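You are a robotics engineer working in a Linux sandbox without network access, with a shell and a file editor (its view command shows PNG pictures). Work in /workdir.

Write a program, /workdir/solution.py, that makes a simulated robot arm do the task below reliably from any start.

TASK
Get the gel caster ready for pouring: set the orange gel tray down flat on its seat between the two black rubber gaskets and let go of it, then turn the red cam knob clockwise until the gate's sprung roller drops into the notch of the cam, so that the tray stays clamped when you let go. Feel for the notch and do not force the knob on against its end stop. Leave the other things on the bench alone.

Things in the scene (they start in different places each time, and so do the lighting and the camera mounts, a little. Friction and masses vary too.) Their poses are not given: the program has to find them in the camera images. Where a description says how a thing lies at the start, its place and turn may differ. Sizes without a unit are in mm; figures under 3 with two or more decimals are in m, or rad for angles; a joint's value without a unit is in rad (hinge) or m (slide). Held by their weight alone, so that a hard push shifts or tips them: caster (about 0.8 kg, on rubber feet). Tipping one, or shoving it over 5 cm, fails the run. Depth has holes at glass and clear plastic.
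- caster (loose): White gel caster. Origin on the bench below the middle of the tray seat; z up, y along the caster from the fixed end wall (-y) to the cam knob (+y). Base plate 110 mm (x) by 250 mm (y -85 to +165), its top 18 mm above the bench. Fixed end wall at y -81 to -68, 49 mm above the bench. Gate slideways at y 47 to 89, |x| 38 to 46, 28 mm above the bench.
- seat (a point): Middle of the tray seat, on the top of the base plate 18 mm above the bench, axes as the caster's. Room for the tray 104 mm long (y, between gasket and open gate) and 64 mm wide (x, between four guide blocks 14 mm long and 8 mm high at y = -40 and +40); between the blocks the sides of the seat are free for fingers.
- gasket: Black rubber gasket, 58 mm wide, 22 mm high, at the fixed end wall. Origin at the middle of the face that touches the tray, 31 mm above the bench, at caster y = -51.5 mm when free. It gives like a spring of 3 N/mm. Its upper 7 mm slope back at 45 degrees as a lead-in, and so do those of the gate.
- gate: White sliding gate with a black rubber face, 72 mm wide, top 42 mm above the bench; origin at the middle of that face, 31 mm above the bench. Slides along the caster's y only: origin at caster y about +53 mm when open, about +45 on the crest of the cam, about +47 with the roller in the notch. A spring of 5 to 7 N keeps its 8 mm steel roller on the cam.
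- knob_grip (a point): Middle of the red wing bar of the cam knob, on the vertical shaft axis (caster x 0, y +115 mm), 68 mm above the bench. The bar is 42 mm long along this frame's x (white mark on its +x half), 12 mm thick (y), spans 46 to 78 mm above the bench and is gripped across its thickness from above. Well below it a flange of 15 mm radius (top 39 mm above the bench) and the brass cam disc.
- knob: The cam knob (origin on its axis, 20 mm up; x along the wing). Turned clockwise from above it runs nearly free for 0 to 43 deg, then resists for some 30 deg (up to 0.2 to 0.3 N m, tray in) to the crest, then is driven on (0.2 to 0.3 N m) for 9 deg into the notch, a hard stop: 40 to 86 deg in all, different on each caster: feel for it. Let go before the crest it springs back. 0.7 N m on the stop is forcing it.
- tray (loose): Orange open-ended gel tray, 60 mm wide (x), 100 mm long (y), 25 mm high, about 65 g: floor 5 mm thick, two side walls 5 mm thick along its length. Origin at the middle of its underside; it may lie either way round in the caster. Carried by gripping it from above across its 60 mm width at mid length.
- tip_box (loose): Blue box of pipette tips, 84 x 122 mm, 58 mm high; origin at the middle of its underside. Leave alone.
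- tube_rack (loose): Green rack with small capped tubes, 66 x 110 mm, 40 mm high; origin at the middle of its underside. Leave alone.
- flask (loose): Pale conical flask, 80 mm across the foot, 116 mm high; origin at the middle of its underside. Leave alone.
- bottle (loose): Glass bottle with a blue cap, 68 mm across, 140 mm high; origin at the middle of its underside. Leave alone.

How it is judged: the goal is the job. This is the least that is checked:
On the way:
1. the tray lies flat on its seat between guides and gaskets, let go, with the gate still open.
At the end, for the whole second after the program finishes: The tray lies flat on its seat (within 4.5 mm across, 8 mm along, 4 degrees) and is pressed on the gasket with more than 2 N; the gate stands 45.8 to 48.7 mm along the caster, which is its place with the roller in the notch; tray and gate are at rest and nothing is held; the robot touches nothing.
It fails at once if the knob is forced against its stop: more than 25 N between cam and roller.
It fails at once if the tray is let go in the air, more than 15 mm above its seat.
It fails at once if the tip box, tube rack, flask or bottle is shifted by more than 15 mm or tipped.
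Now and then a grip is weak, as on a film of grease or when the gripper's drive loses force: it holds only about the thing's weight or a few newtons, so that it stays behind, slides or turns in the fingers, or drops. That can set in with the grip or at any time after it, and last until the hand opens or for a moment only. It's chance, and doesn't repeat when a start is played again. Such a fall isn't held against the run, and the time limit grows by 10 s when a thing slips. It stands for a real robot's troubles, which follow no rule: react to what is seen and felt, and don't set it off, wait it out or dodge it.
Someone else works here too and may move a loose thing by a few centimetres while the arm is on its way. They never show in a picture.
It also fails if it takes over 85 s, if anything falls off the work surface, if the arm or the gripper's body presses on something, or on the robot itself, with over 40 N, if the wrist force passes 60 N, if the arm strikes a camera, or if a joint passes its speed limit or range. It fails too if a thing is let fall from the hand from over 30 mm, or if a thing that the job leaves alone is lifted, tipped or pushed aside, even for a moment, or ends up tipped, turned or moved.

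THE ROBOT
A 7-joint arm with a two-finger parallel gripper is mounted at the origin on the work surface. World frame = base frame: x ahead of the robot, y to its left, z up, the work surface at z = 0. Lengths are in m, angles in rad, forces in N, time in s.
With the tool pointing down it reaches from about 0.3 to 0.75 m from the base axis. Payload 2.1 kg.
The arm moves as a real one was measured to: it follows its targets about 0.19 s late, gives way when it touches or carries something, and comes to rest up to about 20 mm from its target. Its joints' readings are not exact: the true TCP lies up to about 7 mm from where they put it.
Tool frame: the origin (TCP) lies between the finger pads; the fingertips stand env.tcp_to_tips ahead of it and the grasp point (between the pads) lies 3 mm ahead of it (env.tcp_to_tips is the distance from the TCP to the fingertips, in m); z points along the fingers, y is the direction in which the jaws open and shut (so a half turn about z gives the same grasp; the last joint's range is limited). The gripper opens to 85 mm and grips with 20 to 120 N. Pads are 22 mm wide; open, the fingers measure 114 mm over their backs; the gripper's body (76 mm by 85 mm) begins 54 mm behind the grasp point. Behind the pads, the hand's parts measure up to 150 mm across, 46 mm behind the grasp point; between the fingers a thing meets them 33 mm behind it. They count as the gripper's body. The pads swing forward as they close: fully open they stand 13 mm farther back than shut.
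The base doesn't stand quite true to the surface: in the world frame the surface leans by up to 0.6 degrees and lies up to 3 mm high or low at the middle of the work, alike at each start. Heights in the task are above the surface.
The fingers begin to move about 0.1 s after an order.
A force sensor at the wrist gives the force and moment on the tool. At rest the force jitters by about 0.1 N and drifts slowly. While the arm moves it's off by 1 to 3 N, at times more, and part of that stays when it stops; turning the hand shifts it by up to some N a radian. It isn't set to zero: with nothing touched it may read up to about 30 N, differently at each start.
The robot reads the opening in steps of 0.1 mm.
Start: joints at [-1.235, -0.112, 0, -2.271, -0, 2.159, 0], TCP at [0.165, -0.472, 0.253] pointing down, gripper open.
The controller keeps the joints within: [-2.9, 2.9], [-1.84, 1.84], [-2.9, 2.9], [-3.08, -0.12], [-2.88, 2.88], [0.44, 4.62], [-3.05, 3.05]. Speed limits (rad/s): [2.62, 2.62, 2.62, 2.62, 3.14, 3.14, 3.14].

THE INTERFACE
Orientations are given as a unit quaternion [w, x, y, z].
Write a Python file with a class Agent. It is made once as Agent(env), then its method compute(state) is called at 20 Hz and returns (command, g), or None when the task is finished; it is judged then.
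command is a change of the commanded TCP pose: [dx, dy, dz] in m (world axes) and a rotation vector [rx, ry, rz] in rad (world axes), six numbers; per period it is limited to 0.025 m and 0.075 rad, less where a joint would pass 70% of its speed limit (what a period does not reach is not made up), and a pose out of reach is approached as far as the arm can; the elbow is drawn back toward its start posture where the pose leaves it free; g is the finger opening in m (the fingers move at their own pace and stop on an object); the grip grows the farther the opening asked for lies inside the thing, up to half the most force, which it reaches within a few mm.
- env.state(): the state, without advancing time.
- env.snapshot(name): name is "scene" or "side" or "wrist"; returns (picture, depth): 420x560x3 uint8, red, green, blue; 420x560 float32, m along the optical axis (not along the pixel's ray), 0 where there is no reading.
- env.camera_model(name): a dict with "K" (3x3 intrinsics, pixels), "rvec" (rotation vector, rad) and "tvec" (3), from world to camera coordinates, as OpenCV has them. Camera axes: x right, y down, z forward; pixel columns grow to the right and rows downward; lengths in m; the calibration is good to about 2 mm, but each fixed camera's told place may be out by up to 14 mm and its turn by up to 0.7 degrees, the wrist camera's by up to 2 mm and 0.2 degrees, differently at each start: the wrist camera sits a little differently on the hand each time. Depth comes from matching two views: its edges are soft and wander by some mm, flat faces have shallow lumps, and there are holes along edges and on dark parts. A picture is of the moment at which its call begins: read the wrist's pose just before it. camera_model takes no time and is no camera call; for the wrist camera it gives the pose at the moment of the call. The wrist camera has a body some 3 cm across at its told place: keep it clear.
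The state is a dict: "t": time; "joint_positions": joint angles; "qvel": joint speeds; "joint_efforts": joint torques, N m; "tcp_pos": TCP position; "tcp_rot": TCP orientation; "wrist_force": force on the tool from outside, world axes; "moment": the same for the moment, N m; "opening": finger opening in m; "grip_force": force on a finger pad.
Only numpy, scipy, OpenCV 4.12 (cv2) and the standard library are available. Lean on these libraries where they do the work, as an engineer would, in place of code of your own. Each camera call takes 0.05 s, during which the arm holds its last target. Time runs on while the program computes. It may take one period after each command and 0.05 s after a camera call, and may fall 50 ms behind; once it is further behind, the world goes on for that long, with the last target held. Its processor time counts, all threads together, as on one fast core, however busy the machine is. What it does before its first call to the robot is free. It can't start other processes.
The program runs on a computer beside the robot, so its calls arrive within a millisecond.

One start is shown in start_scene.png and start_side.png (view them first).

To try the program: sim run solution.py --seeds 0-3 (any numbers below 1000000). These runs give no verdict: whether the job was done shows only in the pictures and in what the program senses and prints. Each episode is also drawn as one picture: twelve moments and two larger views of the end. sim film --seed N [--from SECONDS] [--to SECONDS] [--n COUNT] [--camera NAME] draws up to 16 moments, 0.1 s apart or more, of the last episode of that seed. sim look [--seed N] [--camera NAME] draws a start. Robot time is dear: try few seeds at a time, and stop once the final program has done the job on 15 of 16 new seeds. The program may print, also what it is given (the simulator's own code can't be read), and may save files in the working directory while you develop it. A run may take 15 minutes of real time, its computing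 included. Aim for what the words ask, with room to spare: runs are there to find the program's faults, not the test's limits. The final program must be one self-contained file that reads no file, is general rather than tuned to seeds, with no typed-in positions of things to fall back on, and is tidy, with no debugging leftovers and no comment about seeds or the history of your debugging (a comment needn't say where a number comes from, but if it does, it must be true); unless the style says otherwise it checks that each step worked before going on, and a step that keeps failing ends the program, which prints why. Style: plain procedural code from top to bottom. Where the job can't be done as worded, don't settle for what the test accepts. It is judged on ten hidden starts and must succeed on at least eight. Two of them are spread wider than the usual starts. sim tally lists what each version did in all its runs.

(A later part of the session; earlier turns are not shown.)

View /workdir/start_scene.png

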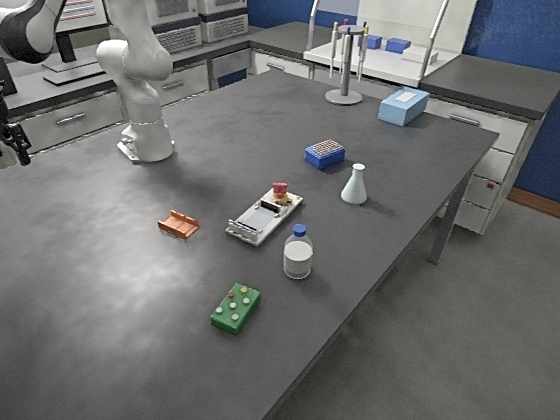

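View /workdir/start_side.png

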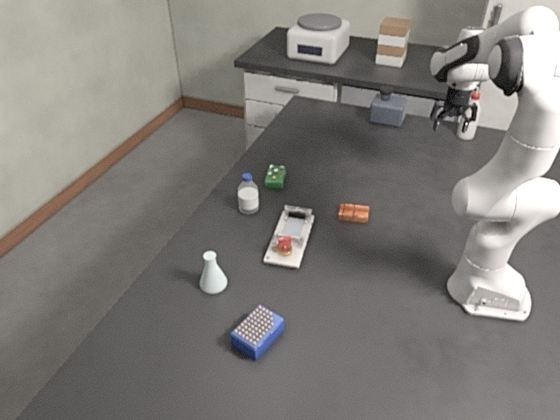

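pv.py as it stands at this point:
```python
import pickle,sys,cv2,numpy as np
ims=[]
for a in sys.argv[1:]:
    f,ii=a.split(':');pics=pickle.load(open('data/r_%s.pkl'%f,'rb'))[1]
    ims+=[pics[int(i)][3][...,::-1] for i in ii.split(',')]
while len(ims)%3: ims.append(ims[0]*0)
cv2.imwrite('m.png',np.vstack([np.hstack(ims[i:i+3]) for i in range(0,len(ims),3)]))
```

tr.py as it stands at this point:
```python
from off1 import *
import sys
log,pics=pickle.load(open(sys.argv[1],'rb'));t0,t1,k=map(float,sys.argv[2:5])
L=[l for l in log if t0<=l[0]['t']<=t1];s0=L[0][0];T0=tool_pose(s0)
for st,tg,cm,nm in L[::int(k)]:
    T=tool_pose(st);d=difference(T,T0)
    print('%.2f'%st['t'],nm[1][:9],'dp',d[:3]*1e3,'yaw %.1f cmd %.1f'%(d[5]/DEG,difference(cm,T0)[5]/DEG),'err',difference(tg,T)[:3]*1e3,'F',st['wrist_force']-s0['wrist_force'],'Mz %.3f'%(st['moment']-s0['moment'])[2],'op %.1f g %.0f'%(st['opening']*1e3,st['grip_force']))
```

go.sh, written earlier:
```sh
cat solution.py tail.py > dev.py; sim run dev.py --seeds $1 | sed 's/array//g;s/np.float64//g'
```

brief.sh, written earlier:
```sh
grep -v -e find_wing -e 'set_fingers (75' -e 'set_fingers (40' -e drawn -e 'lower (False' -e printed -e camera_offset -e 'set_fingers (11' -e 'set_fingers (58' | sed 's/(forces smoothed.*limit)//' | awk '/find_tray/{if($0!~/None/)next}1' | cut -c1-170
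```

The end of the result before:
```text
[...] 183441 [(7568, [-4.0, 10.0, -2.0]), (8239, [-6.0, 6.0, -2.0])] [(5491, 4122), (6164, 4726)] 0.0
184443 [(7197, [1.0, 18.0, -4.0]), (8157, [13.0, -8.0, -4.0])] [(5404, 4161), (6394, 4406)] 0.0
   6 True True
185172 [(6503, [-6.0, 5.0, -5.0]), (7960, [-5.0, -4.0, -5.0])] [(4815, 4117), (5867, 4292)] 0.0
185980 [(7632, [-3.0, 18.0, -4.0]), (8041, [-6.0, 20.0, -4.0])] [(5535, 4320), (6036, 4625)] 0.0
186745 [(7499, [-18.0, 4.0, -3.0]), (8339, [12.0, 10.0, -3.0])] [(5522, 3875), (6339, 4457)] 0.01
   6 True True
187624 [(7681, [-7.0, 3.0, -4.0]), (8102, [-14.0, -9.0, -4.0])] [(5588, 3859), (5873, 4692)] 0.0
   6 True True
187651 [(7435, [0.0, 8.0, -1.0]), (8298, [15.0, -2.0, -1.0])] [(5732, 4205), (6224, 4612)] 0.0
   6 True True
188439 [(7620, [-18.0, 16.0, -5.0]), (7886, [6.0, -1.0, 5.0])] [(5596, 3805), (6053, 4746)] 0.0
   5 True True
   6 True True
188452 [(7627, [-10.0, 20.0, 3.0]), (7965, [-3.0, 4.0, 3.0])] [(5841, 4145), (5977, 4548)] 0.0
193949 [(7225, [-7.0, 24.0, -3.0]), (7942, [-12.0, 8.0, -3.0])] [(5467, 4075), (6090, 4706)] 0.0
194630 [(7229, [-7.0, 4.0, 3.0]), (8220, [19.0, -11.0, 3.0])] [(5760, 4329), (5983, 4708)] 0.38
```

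```bash
cd /workdir; sh go.sh 109-111 | sh brief.sh; sed -n 128,345p solution.py
```

```text
seed 109: ran (37.48 s, 1.83 s of it while the program computed)
  peaks : {'wrist_N': 11.26, 'joint_speed': 0.34}
     12.4 #4 find_caster [485.5  44.6   2.   -6.6   0.5]
     13.5 #5 find_caster [485.7  45.3   1.7  -6.4   0.5]
     17.1 #6 is_seated (np.True_, ([ 0.9,  1.5, 18.2, -0. ,  0.1]))
     19.2 #7 find_caster [486.8  44.1   2.5  -6.1   0.5]
     19.2 #7 is_seated (np.True_, ([ 0.4,  0.4, 18.3, -0.4,  0.1]))
     23.3 #8 find_caster [482.6  47.8   3.2  -6.4   0.5]
     25.9 set_fingers (10.9, 59.9)
     33.2 feel_for_notch True
     36.0 #9 find_caster [486.9  43.6   2.5  -6.2   0.5]
     36.0 #9 find_gate 47.5
    the gate stands at 47.5 mm
     36.0 #9 is_seated (np.True_, ([ 0.8, -1. , 18.3, -0.2,  0. ]))
    done: the tray is seated and clamped
    data/r_198899.pkl
seed 110: ran (37.56 s, 1.31 s of it while the program computed)
  peaks : {'wrist_N': 10.07, 'joint_speed': 0.34}
     12.1 #4 find_caster [525.8  -5.    2.4   0.4   0.5]
     14.3 #5 find_caster [526.   -3.9   2.4   0.3   0.4]
     17.7 #6 is_seated (np.True_, ([ 1. ,  0.8, 18.3,  0. ,  0.1]))
     19.9 #7 find_caster [526.5  -4.1   2.8   0.6   0.5]
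     19.9 #7 is_seated (np.True_, ([ 0.9, -1.1, 18.4, -0.2,  0.1]))
     24.4 #8 find_caster [527.8  -0.4   3.8   0.5   0.7]
     27.0 set_fingers (10.9, 59.4)
     32.6 feel_for_notch True
     36.0 #9 find_caster [526.7  -4.8   2.9   0.4   0.4]
     36.0 #9 find_gate 46.9
    the gate stands at 46.9 mm
     36.0 #9 is_seated (np.True_, ([ 1.2, -3.5, 18.4,  0. ,  0.1]))
    done: the tray is seated and clamped
    data/r_198932.pkl
seed 111: ran (37.03 s, 1.18 s of it while the program computed)
  peaks : {'wrist_N': 9.08, 'joint_speed': 0.44}
     11.2 #4 find_caster [440.2  58.8   1.    7.5   0.4]
     13.0 #5 find_caster [439.1  60.    0.8   7.    0.3]
     16.2 #6 is_seated (np.True_, ([ 0.9,  0.1, 18.2,  0. ,  0.1]))
     18.3 #7 find_caster [440.1  58.9   1.3   7.    0.4]
     18.3 #7 is_seated (np.True_, ([-0.3, -0.2, 18.4,  0.3,  0.1]))
     22.2 #8 find_caster [439.6  62.3   2.1   7.    0.6]
     25.2 set_fingers (10.9, 59.5)
     32.7 feel_for_notch True
     35.5 #9 find_caster [440.4  57.7   1.3   7.    0.4]
     35.5 #9 find_gate 47.5
    the gate stands at 47.5 mm
     35.5 #9 is_seated (np.True_, ([-0.3, -6.7, 18.4,  0. ,  0.1]))
    done: the tray is seated and clamped
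    data/r_198899.pkl
3 run
    return frame @ flat(0, 0, 0, np.pi)


MID_GRIP = hand_at(0, 0, TRAY_TIPS + 0.006, -np.pi / 2)     # the tool in the tray's frame


# ---------------------------------------------------------------- seeing

def fit_plane(points, inliers, tolerance):
    """Frame on the plane through the inliers, which are chosen anew as it settles."""
    for _ in range(5):
        centre = points[inliers].mean(axis=0)
        normal = np.linalg.eigh(np.cov(points[inliers].T))[1][:, 0]
        inliers = abs((points - centre) @ normal) < tolerance
    return on_plane(centre, normal * np.sign(normal[2]))


def grown(mask, pixels):
    return cv2.dilate(mask.astype(np.uint8), np.ones((2 * pixels + 1,) * 2)) > 0


def look(arm, name="wrist"):
    """Take a picture; give its points in the world and their heights above the bench."""
    tool = tool_pose(arm.env.state())
    model = arm.env.camera_model(name)
    picture, depth = arm.env.snapshot(name)
    depth = cv2.medianBlur(depth, 3)
    camera = np.linalg.inv(pose(model["tvec"], model["rvec"]))
    K = model["K"]
    row, column = np.indices(depth.shape)
    rays = np.dstack([(column - K[0, 2]) / K[0, 0], (row - K[1, 2]) / K[1, 1], np.ones(depth.shape)])
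    points = transform(camera, rays * depth[..., None])
    reach = np.hypot(points[..., 0], points[..., 1])
    valid = (depth > 0) & (reach > 0.18) & (reach < 1.0) & (points[..., 0] > 0) & (points[..., 2] > -0.08)

    # A fixed camera may put the bench some cm high or low; its points are levelled afterwards.
    span, tolerance = (0.012, 0.002) if name == "wrist" else (0.06, 0.007)
    sample = points[::5, ::5][valid[::5, ::5]]
    counts, steps = np.histogram(sample[:, 2], bins=np.arange(-span, span + 0.001, 0.003))
    level = steps[counts.argmax()] + 0.0015
    bench = fit_plane(sample, abs(sample[:, 2] - level) < 2 * tolerance, tolerance)
    height = (points - bench[:3, 3]) @ bench[:3, 2]
    if name != "wrist":
        points[..., 2], bench = height, np.eye(4)

    hue, saturation, value = cv2.split(cv2.cvtColor(picture, cv2.COLOR_RGB2HSV))
    yellowest = np.where(value > 245, 22, 15)       # orange turns yellowish where it is overexposed
    orange = valid & (saturation > 55) & (value > 45) & (hue >= 6) & (hue <= yellowest)
    green_or_blue = (saturation > 50) & (hue > 35) & (hue < 135)
    in_hand = into(tool, points)
    is_hand = (abs(in_hand[..., 0]) < 0.045) & (abs(in_hand[..., 1]) < 0.08) & (in_hand[..., 2] < 0.024)
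    is_hand = grown(is_hand & (depth > 0), 7)
    return SimpleNamespace(picture=picture, depth=depth, K=K, camera=camera, tool=tool, bench=bench,
                           points=points, height=height, valid=valid, surroundings=valid & ~is_hand,
                           orange=orange, green_or_blue=green_or_blue)


def sample_image(view, image, points, interpolation=cv2.INTER_LINEAR):
    """Values of an image at a 2-D array of world points, NaN outside the picture."""
    pixels = into(view.camera, points) @ view.K.T
    pixels = (pixels[..., :2] / pixels[..., 2:]).astype(np.float32)
    return cv2.remap(image, pixels, None, interpolation, borderValue=np.nan)


def find_edges(view, image, frame, points, normals, reach, hidden):
    """Distance along each normal to where the image falls most steeply.

    NaN where there is no clear edge, or where something stands more than `hidden` in front.
    """
    step = 0.00025
    along = np.arange(-reach - 0.001, reach + 0.001, step)
    lines = transform(frame, points[:, None] + along[:, None] * normals[:, None])
    profiles = sample_image(view, image, lines)
    fall = cv2.GaussianBlur(np.nan_to_num(profiles[:, :-4] - profiles[:, 4:]), (7, 1), 0)
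    peak = fall[:, 1:-1].argmax(axis=1) + 1
    before, top, after = (fall[np.arange(len(peak)), peak + k] for k in (-1, 0, 1))
    fraction = np.clip(0.5 * (before - after) / np.minimum(before - 2 * top + after, -1e-6), -1, 1)
    distance = along[peak + 2] + fraction * step

    beside = distance[:, None] + np.array([-0.002, 0.002])
    beside = transform(frame, points[:, None] + beside[..., None] * normals[:, None])
    seen = sample_image(view, view.depth, beside, cv2.INTER_NEAREST)
    free = (seen == 0) | (seen > into(view.camera, beside)[..., 2] - hidden)
    return np.where((top > 9) & free.all(axis=1), distance, np.nan)


def fit_outline(view, image, frame, edges, least_along, may_turn=True):
    """Slide and turn a frame in its own plane until its edges lie on those of the image.

    An edge is (start, end, normal, hidden); the normal points from bright to dark. Gives None
    if too little of the sides is seen, or fewer than `least_along` points that fix it lengthwise.
    """
    points = [np.linspace(a, b, int(np.linalg.norm(np.subtract(a, b)) / 0.002)) for a, b, _, _ in edges]
    counts = [len(p) for p in points]
    normals = np.repeat([edge[2] for edge in edges], counts, axis=0)
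    hidden = np.repeat([[edge[3]] for edge in edges], counts, axis=0)
    points = np.vstack(points)
    slopes = np.c_[normals[:, :2], np.cross(points, normals)[:, 2] * may_turn]
    for reach in (0.007, 0.003, 0.002):
        distance = find_edges(view, image, frame, points, normals, reach, hidden)
        found = np.isfinite(distance)
        if found.sum() < 20:
            return None
        fit = least_squares(lambda x: np.r_[1000 * (slopes[found] @ x - distance[found]), 300 * x[1]],
                            np.zeros(3), loss="cauchy", f_scale=200 * reach)
        frame = frame @ flat(fit.x[0], fit.x[1], 0, fit.x[2] * may_turn)
    across, along = abs(normals[found][abs(fit.fun[:-1]) < 0.7, :2]).sum(axis=0)
    return frame if across >= 15 and along >= least_along else None


def tray_patch(view):
    """Mask of the largest orange patch."""
    mask = cv2.morphologyEx((view.orange & (view.height < 0.25)).astype(np.uint8), cv2.MORPH_OPEN, np.ones((3, 3)))
    labels = cv2.connectedComponents(grown(mask, 7).astype(np.uint8))[1]
    return (labels == np.bincount(labels[mask > 0], minlength=1).argmax()) & (mask > 0)


def find_walls(tops, yaws):
    """Yaw and middle of the two lines, 55 mm apart, that hold the most of these points, or None."""
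    best, most = None, 0.0
    for yaw in yaws:
        counts, steps = np.histogram(tops @ (np.cos(yaw), np.sin(yaw)), bins=200, range=(-0.1, 0.1))
        counts = np.convolve(counts, (1, 2, 3, 3, 3, 2, 1), "same") / 3
        both = np.sqrt(counts[:-55] * counts[55:])
        if both.max() > most:
            best, most = (yaw, steps[both.argmax()] + 0.028), both.max()
    return best if most > 60 else None


def find_tray(view, held=False):
    """Pose of the upright tray in a wrist view, its +y end toward the camera's side of the hand.

    A held tray is square to the finger pads, so its yaw is known.
    """
    patch = tray_patch(view)
    points = view.points[patch]
    if len(points) < 600:
        return None
    points = points[::len(points) // 4000 + 1]

    # The floor is the plane that faces upward and holds the most points.
    a, b, c = points[np.random.default_rng(0).integers(len(points), size=(3, 150))]
    normals = np.cross(b - a, c - a)
    normals /= np.linalg.norm(normals, axis=1, keepdims=True) + 1e-12
    near = (abs(points @ normals.T - (a * normals).sum(axis=1)) < 0.0012) & (abs(normals[:, 2]) > 0.6)
    if near.sum(axis=0).max() < 200:
        return None
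    floor = fit_plane(points, near[:, near.sum(axis=0).argmax()], 0.0012)

    # Glare can turn the tops of the walls white, so they are told by their height alone.
    local = into(floor, view.points[grown(patch, 15) & view.valid])
    walls = find_walls(local[abs(local[:, 2] - 0.020) < 0.002, :2],
                       yaw_of(view.tool) + DEG * (np.array([90]) if held else np.arange(180)))
    if walls is None:
        return None
    tray = floor @ flat(0, 0, -0.005, walls[0]) @ flat(walls[1], 0, 0)
    x, y, z = into(tray, points).T
    on_tray = (abs(x) < 0.032) & ((abs(z - 0.005) < 0.002) | (abs(z - 0.025) < 0.002))
    if on_tray.mean() < 0.4:
        return None
    back, front = np.percentile(y[on_tray], (0.3, 99.7))
    tray = tray @ flat(0, (back + front) / 2 if front - back > 0.092 else front - 0.049, 0)

    # The outline runs along the top of a face that is turned away, else along its foot.
    eye = into(tray, view.camera[:3, 3])
    edges = []
    for side in (-1, 1):
        z = 0.025 if side * eye[0] < 0.030 else 0.0
        edges.append(((side * 0.030, -0.047, z), (side * 0.030, 0.047, z), (side, 0, 0), 0.035 - z))
        z = 0.005 if side * eye[1] < 0.050 else 0.0
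        edges.append(((-0.020, side * 0.050, z), (0.020, side * 0.050, z), (0, side, 0), 0.015 - z))
    redness = view.picture[..., 0].astype(np.float32) - view.picture[..., 2]
    refined = fit_outline(view, redness, tray, edges, least_along=0, may_turn=not held)
    return tray if refined is None else refined


def caster_template(yaw):
    """For each of LEVELS: positive where the caster stands higher, negative where lower."""
    grid = np.arange(-50, 51) * CELL
    x, y = np.meshgrid(grid, grid)
    x, y = abs(x * np.cos(yaw) + y * np.sin(yaw)), y * np.cos(yaw) - x * np.sin(yaw) + 0.040
    height = np.zeros(x.shape)
    for half_width, start, end, top in ((0.055, -0.085, 0.165, 0.018), (0.048, -0.081, -0.068, 0.049),
                                        (0.029, -0.066, -0.052, 0.040), (0.036, 0.052, 0.066, 0.042),
                                        (0.006, 0.066, 0.092, 0.038)):
        height[(x < half_width) & (y > start) & (y < end)] = top
    from_knob = np.hypot(x, y - KNOB_Y)
    height[from_knob < 0.025] = 0.035
    height[from_knob < 0.016] = WING_TOP
    region = (x < 0.072) & (abs(y - 0.040) < 0.140)
    return np.dstack([region * np.where(height > level, gain, -1.0)
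                      for level, gain in zip(LEVELS, (1, 3, 5))]).astype(np.float32)


def match_caster(view, centre, span, yaws):
    """Score and rough pose of the caster within `span` of `centre`, from a height map of the view."""
    cells = (np.array(span) / CELL).astype(int) + 50
    middle = into(view.bench, centre)[:2]
    use = view.surroundings & ~view.orange & (view.height < 0.09)
    index = np.rint((into(view.bench, view.points[use])[:, :2] - middle) / CELL).astype(int)
    inside = (abs(index) <= cells).all(axis=1)
    heights = np.full(2 * cells[::-1] + 1, -1.0, np.float32)
    caster_like = np.where(grown(view.green_or_blue, 2), 0.0, view.height)
    np.maximum.at(heights, tuple((index[inside] + cells).T[::-1]), caster_like[use][inside])
    heights = np.where(heights > -1, heights, cv2.dilate(heights, np.ones((3, 3))))
    layers = np.dstack([np.where(heights > level, 1.0, -0.5 * (heights > -1)) for level in LEVELS])
    layers = layers.astype(np.float32)
    peaks = [cv2.minMaxLoc(cv2.matchTemplate(layers, caster_template(yaw), cv2.TM_CCORR)) for yaw in yaws]
    best = np.argmax([peak[1] for peak in peaks])
    x, y = middle + (np.array(peaks[best][3]) + 50 - cells) * CELL
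    return peaks[best][1], view.bench @ flat(x, y, 0, yaws[best]) @ flat(0, -0.040, 0)


def whiteness(view):
    return view.picture.min(axis=2).astype(np.float32)


def find_caster(view, guess, empty):
```

```bash
cd /workdir; md5sum solution.py; sim run solution.py --seeds 200-215 | sed 's/(forces smoothed.*limit)//' | grep -v printed | tee final.txt
```

```text
5ac9dc5419252563cf65cc69bc25cba7  solution.py
seed 200: ran (39.19 s, 1.19 s of it while the program computed)
  peaks : {'wrist_N': 8.07, 'joint_speed': 0.35}
    the gate stands at 47.5 mm
    done: the tray is seated and clamped
seed 201: ran (37.45 s, 1.15 s of it while the program computed)
  peaks : {'wrist_N': 10.87, 'joint_speed': 0.33}
    the gate stands at 47.0 mm
    done: the tray is seated and clamped
seed 202: ran (39.02 s, 1.22 s of it while the program computed)
  peaks : {'wrist_N': 7.29, 'joint_speed': 0.33}
    the gate stands at 47.3 mm
    done: the tray is seated and clamped
seed 203: ran (37.1 s, 1.25 s of it while the program computed)
  peaks : {'wrist_N': 8.07, 'joint_speed': 0.44}; upsets: ['tray was moved 23 mm at 3.0 s']
    the gate stands at 47.1 mm
    done: the tray is seated and clamped
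seed 204: ran (38.55 s, 1.05 s of it while the program computed)
  peaks : {'wrist_N': 11.22, 'joint_speed': 0.33}
    the gate stands at 47.3 mm
    done: the tray is seated and clamped
seed 205: ran (39.11 s, 1.06 s of it while the program computed)
  peaks : {'wrist_N': 10.79, 'joint_speed': 0.33}; upsets: ['tray was moved 21 mm at 1.9 s']
    the gate stands at 47.2 mm
    done: the tray is seated and clamped
seed 206: ran (38.81 s, 1.31 s of it while the program computed)
  peaks : {'wrist_N': 8.66, 'joint_speed': 0.34}; upsets: ['tray was moved 22 mm at 3.1 s']
    the gate stands at 47.5 mm
    done: the tray is seated and clamped
seed 207: ran (38.4 s, 1.15 s of it while the program computed)
  peaks : {'wrist_N': 9.36, 'joint_speed': 0.35}; upsets: ['tray was moved 16 mm at 2.0 s']
    the gate stands at 47.6 mm
    done: the tray is seated and clamped
seed 208: ran (37.2 s, 1.25 s of it while the program computed)
  peaks : {'wrist_N': 8.0, 'joint_speed': 0.33}
    the gate stands at 47.4 mm
    done: the tray is seated and clamped
seed 209: ran (37.38 s, 1.13 s of it while the program computed)
  peaks : {'wrist_N': 8.57, 'joint_speed': 0.37}
    the gate stands at 47.8 mm
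    done: the tray is seated and clamped
seed 210: ran (38.32 s, 1.17 s of it while the program computed)
  peaks : {'wrist_N': 9.72, 'joint_speed': 0.36}; upsets: ['tray was moved 23 mm at 1.9 s']
    the gate stands at 46.8 mm
    done: the tray is seated and clamped
seed 211: ran (37.6 s, 1.2 s of it while the program computed)
  peaks : {'wrist_N': 8.15, 'joint_speed': 0.33}; upsets: ['tray was moved 22 mm at 3.0 s']
    the gate stands at 47.1 mm
    done: the tray is seated and clamped
seed 212: ran (39.14 s, 1.19 s of it while the program computed)
  peaks : {'wrist_N': 8.16, 'joint_speed': 0.34}
    the gate stands at 47.0 mm
    done: the tray is seated and clamped
seed 213: ran (38.67 s, 1.17 s of it while the program computed)
  peaks : {'wrist_N': 8.88, 'joint_speed': 0.33}
    the gate stands at 47.9 mm
    done: the tray is seated and clamped
seed 214: ran (38.7 s, 1.1 s of it while the program computed)
  peaks : {'wrist_N': 7.55, 'joint_speed': 0.33}; upsets: ['tray was moved 24 mm at 2.8 s']
    the gate stands at 47.1 mm
    done: the tray is seated and clamped
seed 215: ran (40.74 s, 1.14 s of it while the program computed)
  peaks : {'wrist_N': 8.98, 'joint_speed': 0.34}; upsets: ['tray was moved 25 mm at 2.5 s']
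    the gate stands at 47.7 mm
    done: the tray is seated and clamped
seed 200 drawn, picture: /workdir/pics/film_72_200.png
seed 201 drawn, picture: /workdir/pics/film_72_201.png
seed 202 drawn, picture: /workdir/pics/film_72_202.png
seed 203 drawn, picture: /workdir/pics/film_72_203.png
seed 204 drawn, picture: /workdir/pics/film_72_204.png
seed 205 drawn, picture: /workdir/pics/film_72_205.png
seed 206 drawn, picture: /workdir/pics/film_72_206.png
seed 207 drawn, picture: /workdir/pics/film_72_207.png
seed 208 drawn, picture: /workdir/pics/film_72_208.png
seed 209 drawn, picture: /workdir/pics/film_72_209.png
seed 210 drawn, picture: /workdir/pics/film_72_210.png
seed 211 drawn, picture: /workdir/pics/film_72_211.png
seed 212 drawn, picture: /workdir/pics/film_72_212.png
seed 213 drawn, picture: /workdir/pics/film_72_213.png
seed 214 drawn, picture: /workdir/pics/film_72_214.png
seed 215 drawn, picture: /workdir/pics/film_72_215.png
16 run
```

```bash
cd /workdir; python3 - <<'E'
import cv2,numpy as np
I=[cv2.imread('pics/film_72_%d.png'%s) for s in range(200,216)]
E=[i[700:1060,170:370] for i in I]
cv2.imwrite('m.png',np.vstack([np.hstack(E[:8]),np.hstack(E[8:])]))
D=[cv2.resize(np.clip(cv2.absdiff(i[0:225,0:300],i[450:675,900:1200]).astype(int)*2+i[0:225,0:300]//4,0,255).astype('uint8')[40:210,60:250],None,fx=2,fy=2) for i in I]
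cv2.imwrite('m0.png',np.vstack([np.hstack(D[k:k+4]) for k in range(0,16,4)]))
E
sim tally | tail -25 | cut -c1-220; grep -n -i -e seed -e debug -e 'open(' solution.py; wc -l solution.py
```

View /workdir/m.png

View /workdir/m0.png

```text
versions 1-5: 13 runs
version 6, dev.py: 6 runs, on seeds 2-3,5-8; peak wrist force 11 N, highest fall 0 mm, largest shift of a thing to be left alone 0 mm
version 7, dev.py: 8 runs, on seeds 5,9-15; peak wrist force 11 N, highest fall 0 mm, largest shift of a thing to be left alone 0 mm
version 8, dev_A.py: 1 runs, on seeds 16; peak wrist force 10 N, highest fall 67 mm, largest shift of a thing to be left alone 0 mm
version 9, dev_B.py: 1 runs, on seeds 17; peak wrist force 10 N, highest fall 46 mm, largest shift of a thing to be left alone 0 mm
version 10, dev_C.py: 1 runs, on seeds 18; peak wrist force 10 N, highest fall 0 mm, largest shift of a thing to be left alone 0 mm
version 11, dev_D.py: 1 runs, on seeds 19; peak wrist force 10 N, highest fall 0 mm, largest shift of a thing to be left alone 0 mm
version 12, dev_B.py: 2 runs, on seeds 20-21; peak wrist force 11 N, highest fall 43 mm, largest shift of a thing to be left alone 0 mm
version 13, dev_B.py: 2 runs, on seeds 22-23; peak wrist force 9 N, highest fall 43 mm, largest shift of a thing to be left alone 0 mm
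version 14, solution.py: 16 runs, on seeds 100-115; peak wrist force 13 N, highest fall 0 mm, largest shift of a thing to be left alone 3 mm
version 15, dev.py: 2 runs, on seeds 109,111; peak wrist force 13 N, highest fall 0 mm, largest shift of a thing to be left alone 0 mm
version 16, dev.py: 3 runs, on seeds 109-111; peak wrist force 11 N, highest fall 0 mm, largest shift of a thing to be left alone 0 mm
version 17, solution.py as it stands: 16 runs, on seeds 200-215; peak wrist force 11 N, highest fall 0 mm, largest shift of a thing to be left alone 0 mm
858 solution.py
```

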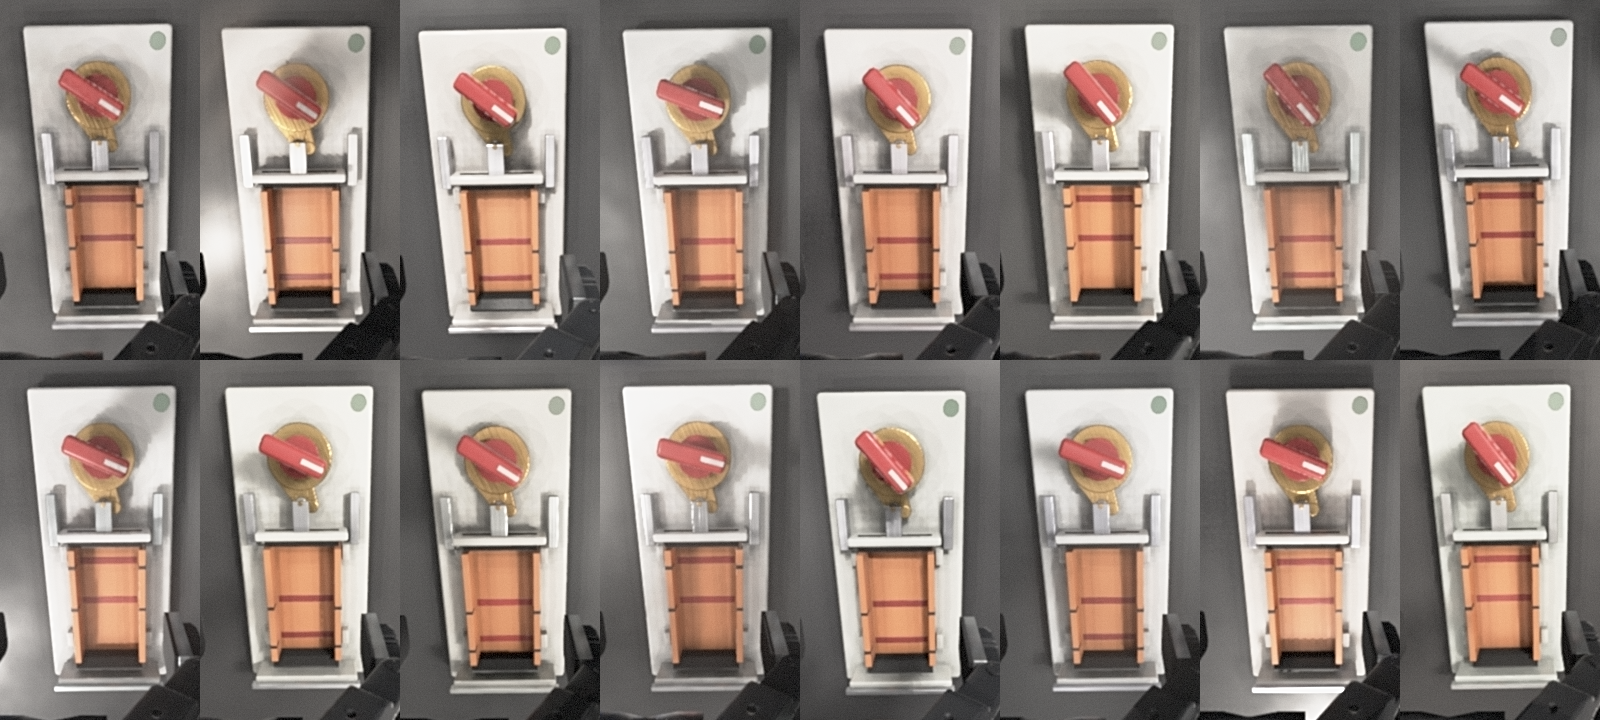

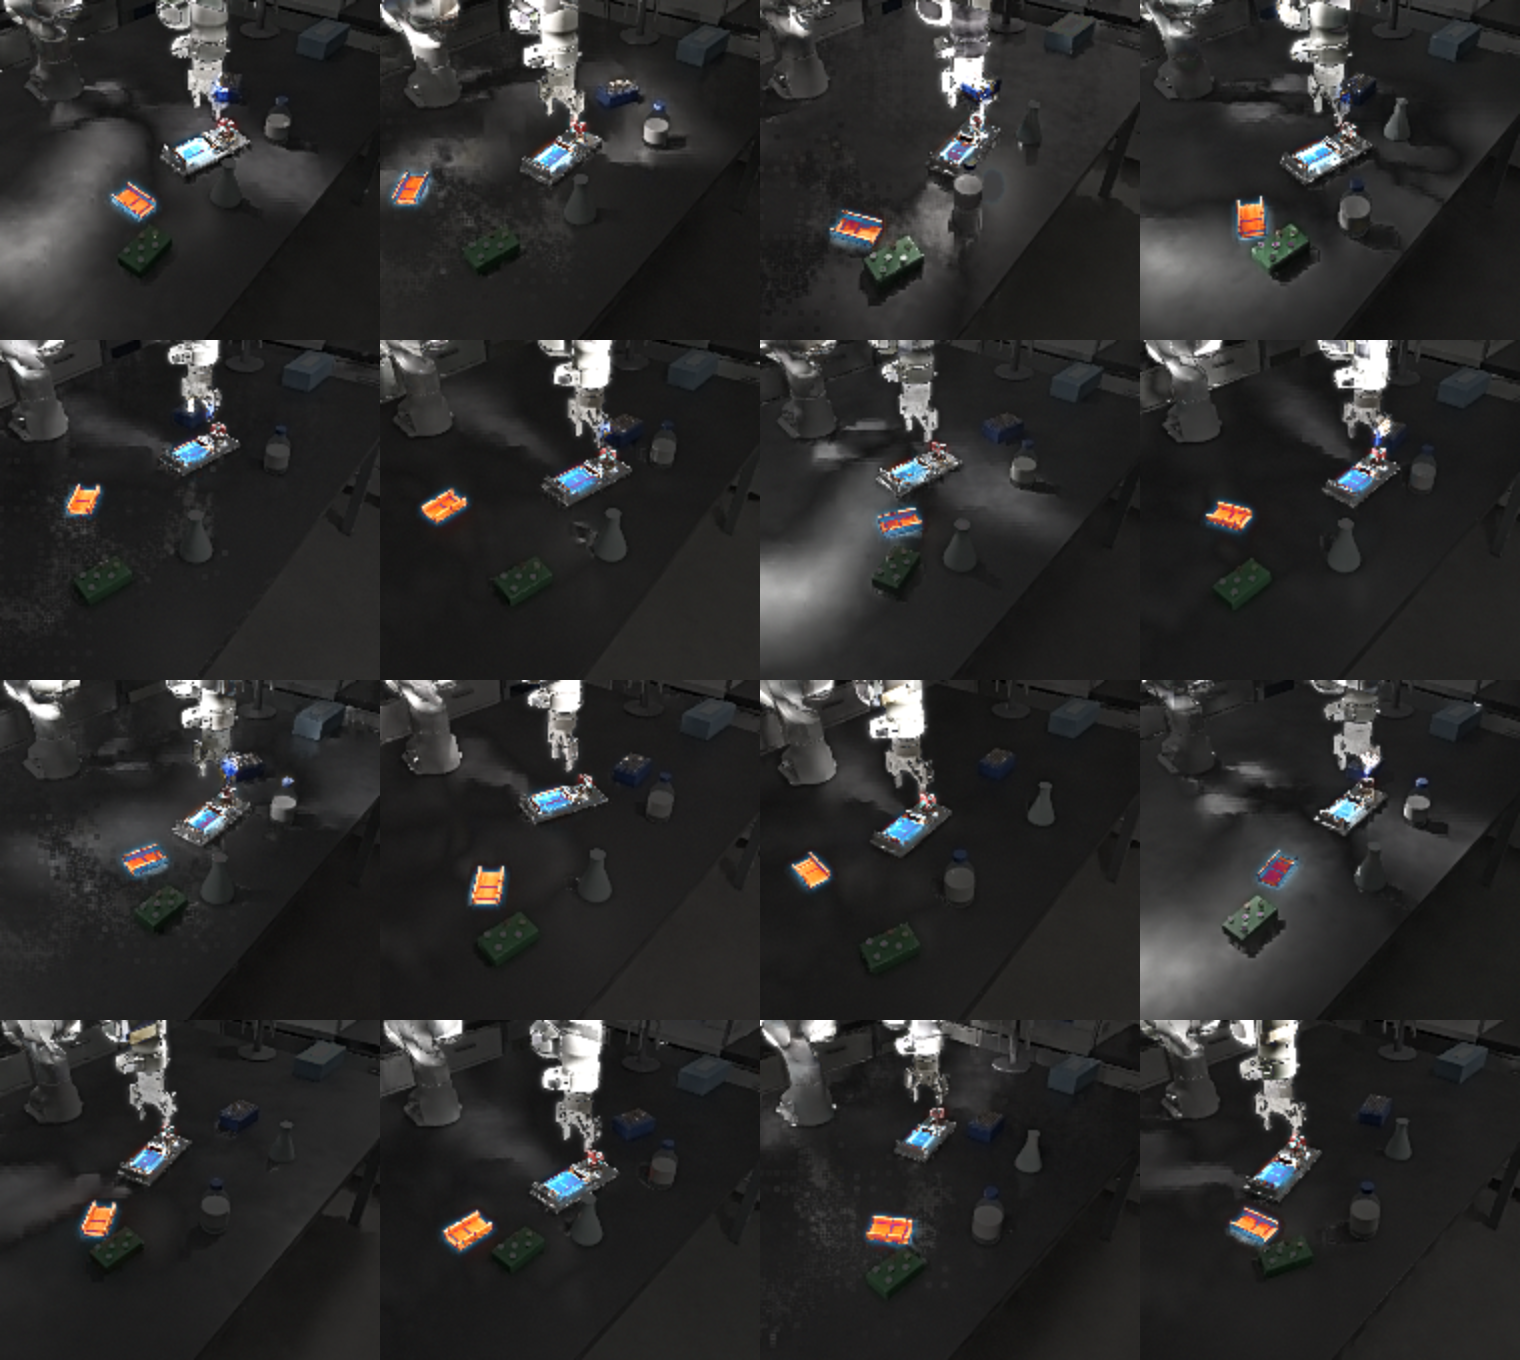

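```bash
cd /workdir; sim tally --help; sim tally | head -8 | cut -c1-200; python3 - <<'E'
import cv2,numpy as np,glob
S=[s for s in range(100,116) if s!=110];D=[]
for s in S:
    i=cv2.imread(('pics/film_42_%d.png' if s<108 else 'pics/film_50_%d.png')%s)
    d=cv2.resize(np.clip(cv2.absdiff(i[0:225,0:300],i[450:675,900:1200]).astype(int)*3+i[0:225,0:300]//4,0,255).astype('uint8')[50:200,70:240],None,fx=2.4,fy=2.4);cv2.putText(d,str(s),(5,20),0,.7,(0,255,255),2);D.append(d)
D.append(D[0]*0)
cv2.imwrite('m0.png',np.vstack([np.hstack(D[k:k+4]) for k in range(0,16,4)]))
E
```

View /workdir/m0.png

```text
usage: sim tally [-h] [program]

positional arguments:
  program

options:
  -h, --help  show this help message and exit
versions 1-5: 13 runs
version 6, dev.py: 6 runs, on seeds 2-3,5-8; peak wrist force 11 N, highest fall 0 mm, largest shift of a thing to be left alone 0 mm
version 7, dev.py: 8 runs, on seeds 5,9-15; peak wrist force 11 N, highest fall 0 mm, largest shift of a thing to be left alone 0 mm
version 8, dev_A.py: 1 runs, on seeds 16; peak wrist force 10 N, highest fall 67 mm, largest shift of a thing to be left alone 0 mm
version 9, dev_B.py: 1 runs, on seeds 17; peak wrist force 10 N, highest fall 46 mm, largest shift of a thing to be left alone 0 mm
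version 10, dev_C.py: 1 runs, on seeds 18; peak wrist force 10 N, highest fall 0 mm, largest shift of a thing to be left alone 0 mm
version 11, dev_D.py: 1 runs, on seeds 19; peak wrist force 10 N, highest fall 0 mm, largest shift of a thing to be left alone 0 mm
version 12, dev_B.py: 2 runs, on seeds 20-21; peak wrist force 11 N, highest fall 43 mm, largest shift of a thing to be left alone 0 mm
```

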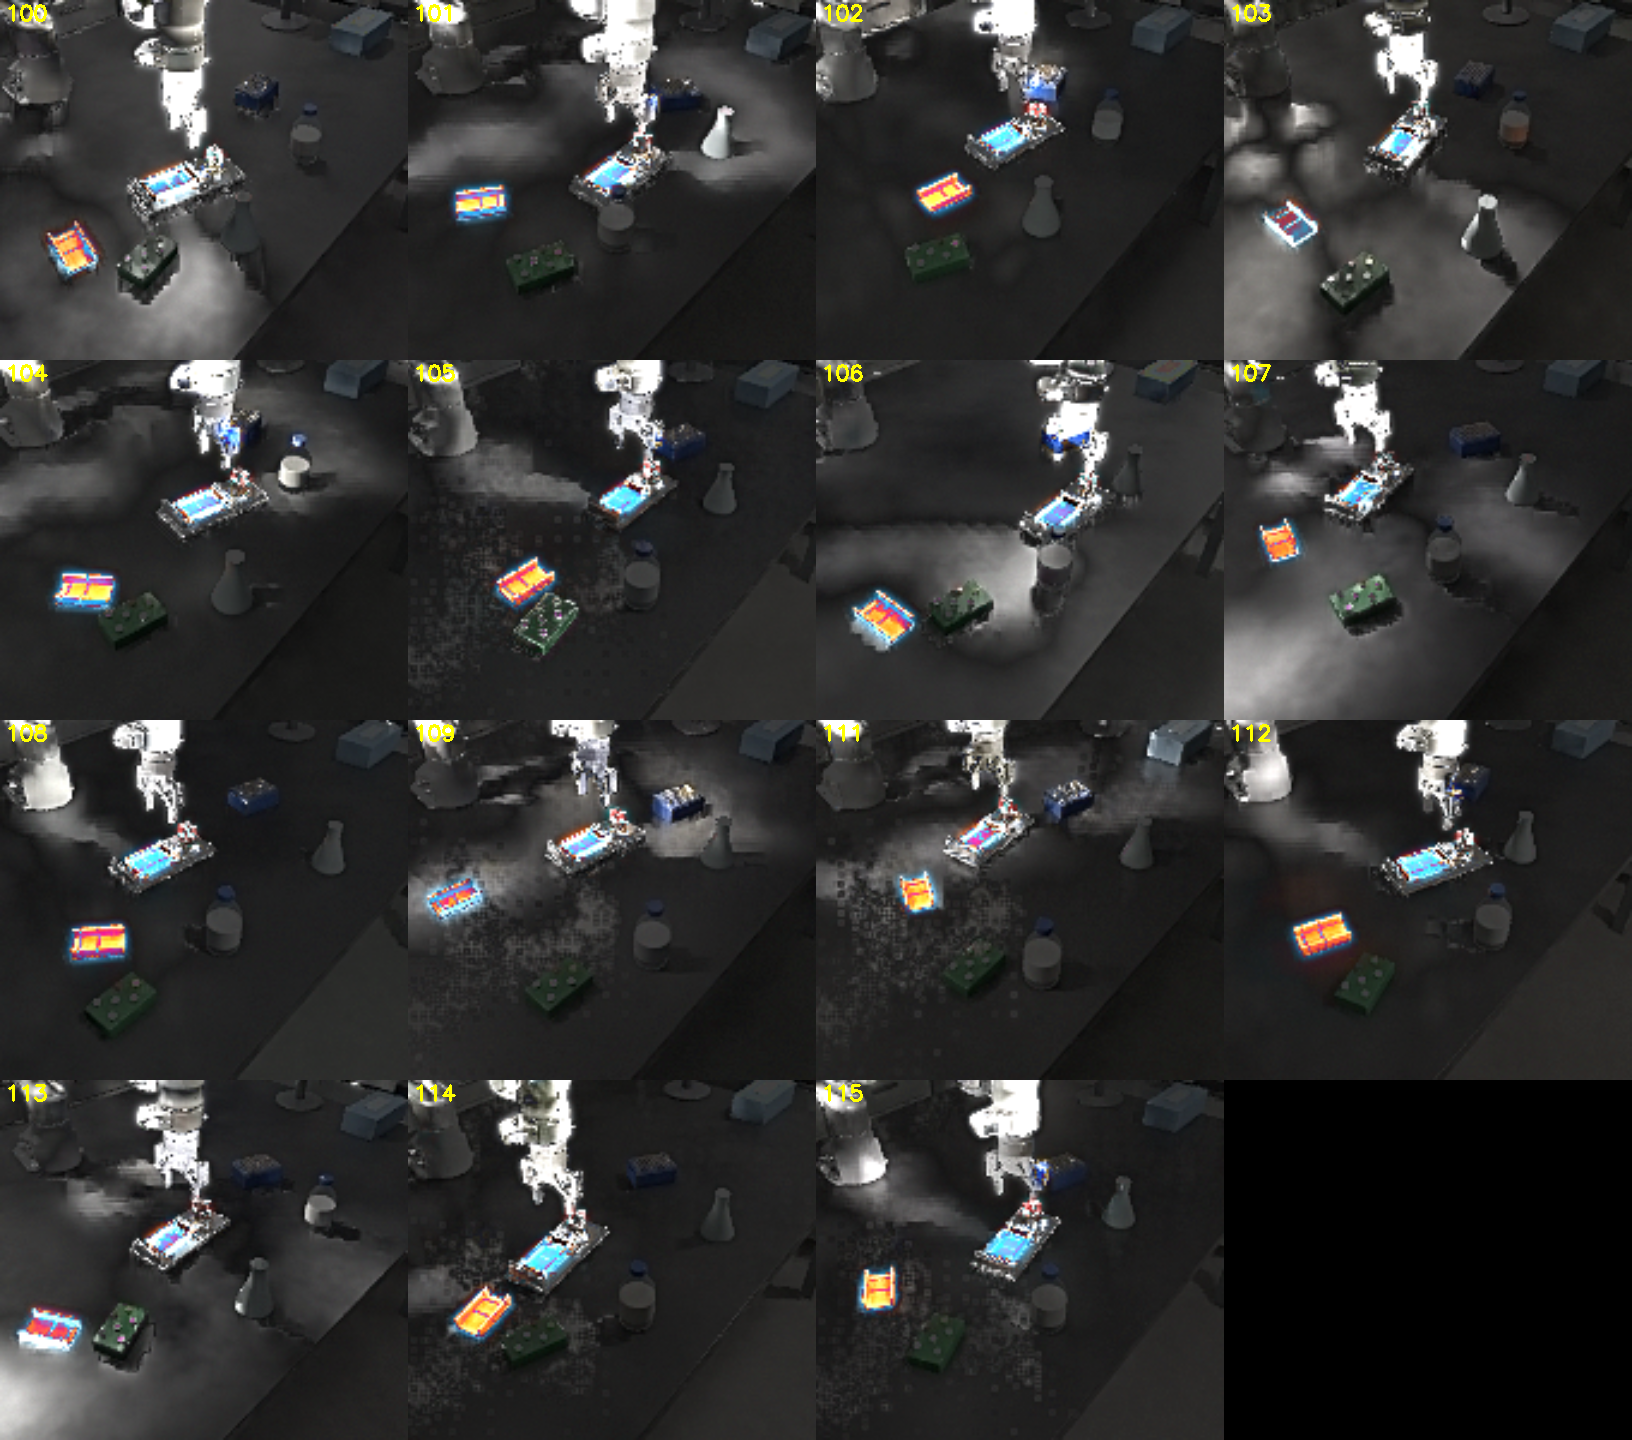

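```bash
cd /workdir; sim film --seed 105 --from 4 --to 10 --n 12; sh go.sh 105 | head -12 | cut -c1-170 ; sim tally | tail -2 | cut -c1-200; f=$(ls -t data/r_* | head -1); echo $f; python3 pv.py ${f:7:6}:2,3,4; python3 tr.py $f 5 10 3 | cut -c1-170; ls -t pics | head -3
```

View /workdir/m.png

```text
picture: /workdir/pics/part_0_105.png
seed 105: ran (41.48 s, 1.28 s of it while the program computed)
  peaks (forces smoothed over 0.04 s; joint_speed as a share of its limit): {'wrist_N': 8.24, 'joint_speed': 0.33}; upsets: ['tray was moved 29 mm at 2.8 s']
  printed:
      5.1 #2 find_tray (([ 613.8, -233.6,    2.6,   -5.3,    0.7]), 'hand', ([ -9.6, -37.8, 167.9, -65.6,   0.8]))
      6.9 #3 find_tray (([ 614.2, -233.1,    3.4,   -5.2,    0.5]), 'hand', ([ 10.7,  -1.5,  96.2, -90.4,   0.3]))
      7.6 #4 find_tray (([ 614.1, -233.1,    3.4,   -5.2,    0.5]), 'hand', ([ -1. ,   2.9,  95.3, -90.6,   0.5]))
      9.0 #5 find_tray (([ 615.1, -233.2,    3.4,   -5.4,    0.5]), 'hand', ([ 12.8,  -0.8,  97.1, -89.7,   0.3]))
     10.4 lower (False, ([ 3.8, -0.1,  0.3,  3.1, -1.1,  7.7]))
     11.3 set_fingers (58.7, 68.8)
     15.2 #6 find_tray (([575.9,  79. ,  98.2,  -0.1,   0.3]), 'hand', ([ -2.2,  -2.2,  22.1, -90. ,   0.4]))
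     15.2 #6 find_caster [582.7  86.7   2.5   0.8   0.6]
     16.5 #7 find_tray (([583.3,  88. ,  60.9,   0.9,   0.4]), 'hand', ([ -2.3,  -2.1,  22.1, -90. ,   0.4]))
version 16, dev.py: 4 runs, on seeds 105,109-111; peak wrist force 11 N, highest fall 0 mm, largest shift of a thing to be left alone 5 mm
version 17, solution.py as it stands: 16 runs, on seeds 200-215; peak wrist force 11 N, highest fall 0 mm, largest shift of a thing to be left alone 0 mm
data/r_202840.pkl
5.03 settle dp [0. 0. 0.] yaw 0.0 cmd 0.7 err [-4.81  0.14 -0.43] F [0. 0. 0.] Mz 0.000 op 75.0 g 0
5.17 move dp [-1.18  0.38  0.24] yaw 0.1 cmd 0.8 err [-3.6  -0.21 -0.73] F [-0.09  0.19  0.7 ] Mz 0.015 op 75.0 g 0
5.38 move dp [-3.17  0.7  -0.33] yaw 0.1 cmd -4.8 err [ 0.    1.01 -3.26] F [-0.23 -0.86  0.7 ] Mz -0.008 op 75.0 g 0
5.53 move dp [-3.73  6.05 -5.51] yaw -3.0 cmd -11.4 err [ 5.8   0.66 -8.17] F [-0.81 -1.63  1.38] Mz 0.012 op 75.0 g 0
5.67 move dp [  4.72  17.56 -20.6 ] yaw -8.7 cmd -17.7 err [ 5.67 -2.9  -9.11] F [1.1  0.06 0.7 ] Mz -0.001 op 75.0 g 0
5.83 move dp [ 11.29  29.37 -44.34] yaw -14.7 cmd -23.2 err [ 8.31 -5.91 -3.1 ] F [ 0.44  0.26 -1.  ] Mz -0.016 op 75.0 g 0
5.97 move dp [ 18.36  34.4  -61.66] yaw -20.0 cmd -25.2 err [ 8.72 -3.8  -0.19] F [ 0.92 -0.59 -0.93] Mz 0.007 op 75.0 g 0
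6.12 move dp [ 24.49  38.4  -69.18] yaw -22.8 cmd -25.3 err [ 6.57 -4.   -0.32] F [ 1.03 -0.59 -0.26] Mz 0.007 op 75.0 g 0
6.28 move dp [ 26.25  37.55 -70.91] yaw -23.6 cmd -25.2 err [ 5.55 -2.44 -0.03] F [ 0.96 -0.64 -0.39] Mz -0.001 op 75.0 g 0
6.42 settle dp [ 26.92  34.72 -69.62] yaw -24.1 cmd -26.0 err [ 4.88  0.38 -1.31] F [ 0.67 -0.37  0.09] Mz -0.003 op 75.0 g 0
6.58 settle dp [ 27.85  35.66 -69.95] yaw -24.5 cmd -25.8 err [ 3.95 -0.55 -0.99] F [ 0.1  -0.5   0.06] Mz -0.011 op 75.0 g 0
6.72 settle dp [ 28.92  36.27 -71.02] yaw -24.4 cmd -25.9 err [ 2.88 -1.16  0.08] F [ 0.7  -0.57  0.4 ] Mz 0.005 op 75.0 g 0
6.88 settle dp [ 30.06  34.8  -71.05] yaw -24.5 cmd -25.7 err [1.75 0.31 0.12] F [ 0.7  -0.42  0.29] Mz 0.003 op 75.0 g 0
7.08 move dp [ 31.56  34.95 -71.12] yaw -24.5 cmd -25.4 err [ 0.16 -1.35  0.3 ] F [ 0.39 -0.1   0.14] Mz -0.012 op 75.0 g 0
7.22 move dp [ 32.52  30.36 -70.7 ] yaw -24.8 cmd -24.9 err [-1.09 -2.1   0.27] F [ 0.21 -0.23  0.16] Mz -0.013 op 75.0 g 0
7.38 move dp [ 33.22  20.87 -70.09] yaw -25.2 cmd -24.3 err [-2.03  3.06 -0.01] F [ 0.87 -1.44  0.17] Mz 0.004 op 75.0 g 0
7.53 settle dp [ 33.23  20.89 -71.41] yaw -25.0 cmd -24.4 err [-2.07  2.51  1.34] F [ 0.61 -0.66  0.27] Mz 0.008 op 75.0 g 0
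7.67 move dp [ 33.11  22.67 -71.71] yaw -24.9 cmd -24.1 err [-1.94  0.81  1.65] F [ 0.87 -0.67 -0.09] Mz -0.002 op 75.0 g 0
7.88 move dp [ 32.52  23.17 -71.8 ] yaw -24.7 cmd -24.1 err [-1.1   3.31  1.7 ] F [ 0.46 -0.8   0.23] Mz -0.012 op 75.0 g 0
8.03 move dp [ 33.88  28.69 -72.01] yaw -24.2 cmd -24.0 err [-1.98  3.63  1.86] F [ 0.84 -0.77  0.19] Mz -0.011 op 75.0 g 0
8.18 move dp [ 36.36  36.72 -72.15] yaw -23.6 cmd -24.6 err [-4.2  -1.4   1.97] F [1.23 0.09 0.07] Mz -0.011 op 75.0 g 0
8.32 settle dp [ 35.3   34.63 -72.11] yaw -23.8 cmd -24.4 err [-3.14  0.76  1.92] F [ 0.06 -0.83 -0.29] Mz 0.001 op 75.0 g 0
8.47 settle dp [ 34.61  33.29 -70.66] yaw -23.9 cmd -24.6 err [-2.45  2.1   0.47] F [ 0.92 -0.28 -0.34] Mz 0.010 op 75.0 g 0
8.62 settle dp [ 34.94  33.8  -68.95] yaw -23.9 cmd -24.9 err [-2.79  1.6  -1.23] F [ 0.91 -0.17  0.17] Mz -0.006 op 75.0 g 0
8.78 settle dp [ 34.66  33.93 -69.09] yaw -23.9 cmd -25.3 err [-2.5   1.46 -1.09] F [ 0.94 -1.02  0.34] Mz 0.003 op 75.0 g 0
8.93 settle dp [ 33.27  35.01 -70.05] yaw -24.0 cmd -25.6 err [-1.11  0.38 -0.13] F [1.07 0.29 0.27] Mz 0.002 op 75.0 g 0
9.12 move dp [ 32.45  36.24 -69.61] yaw -24.2 cmd -25.5 err [-0.3  -0.89 -0.82] F [ 0.98 -0.64  0.33] Mz -0.000 op 75.0 g 0
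9.28 move dp [ 31.49  36.56 -70.08] yaw -24.2 cmd -25.7 err [ 0.66 -1.71 -3.31] F [ 1.13 -0.55  0.72] Mz 0.008 op 75.0 g 0
9.43 move dp [ 27.06  37.13 -74.35] yaw -24.3 cmd -25.6 err [ 5.08 -3.58 -6.67] F [1.54 0.22 0.04] Mz 0.006 op 75.0 g 0
9.57 move dp [ 26.54  34.83 -83.44] yaw -24.5 cmd -25.5 err [ 5.58 -3.33 -9.59] F [ 0.72 -0.37  0.91] Mz 0.011 op 75.0 g 0
9.72 move dp [  25.71   32.69 -100.78] yaw -24.6 cmd -25.4 err [ 6.38 -3.67 -6.83] F [ 0.7  -0.37  0.97] Mz 0.005 op 75.0 g 0
9.88 move dp [  25.41   30.44 -118.47] yaw -24.8 cmd -25.2 err [ 6.65 -3.9  -3.73] F [ 1.23 -0.68  0.06] Mz 0.007 op 75.0 g 0
film_73_105.png
part_0_105.png
film_72_215.png
```

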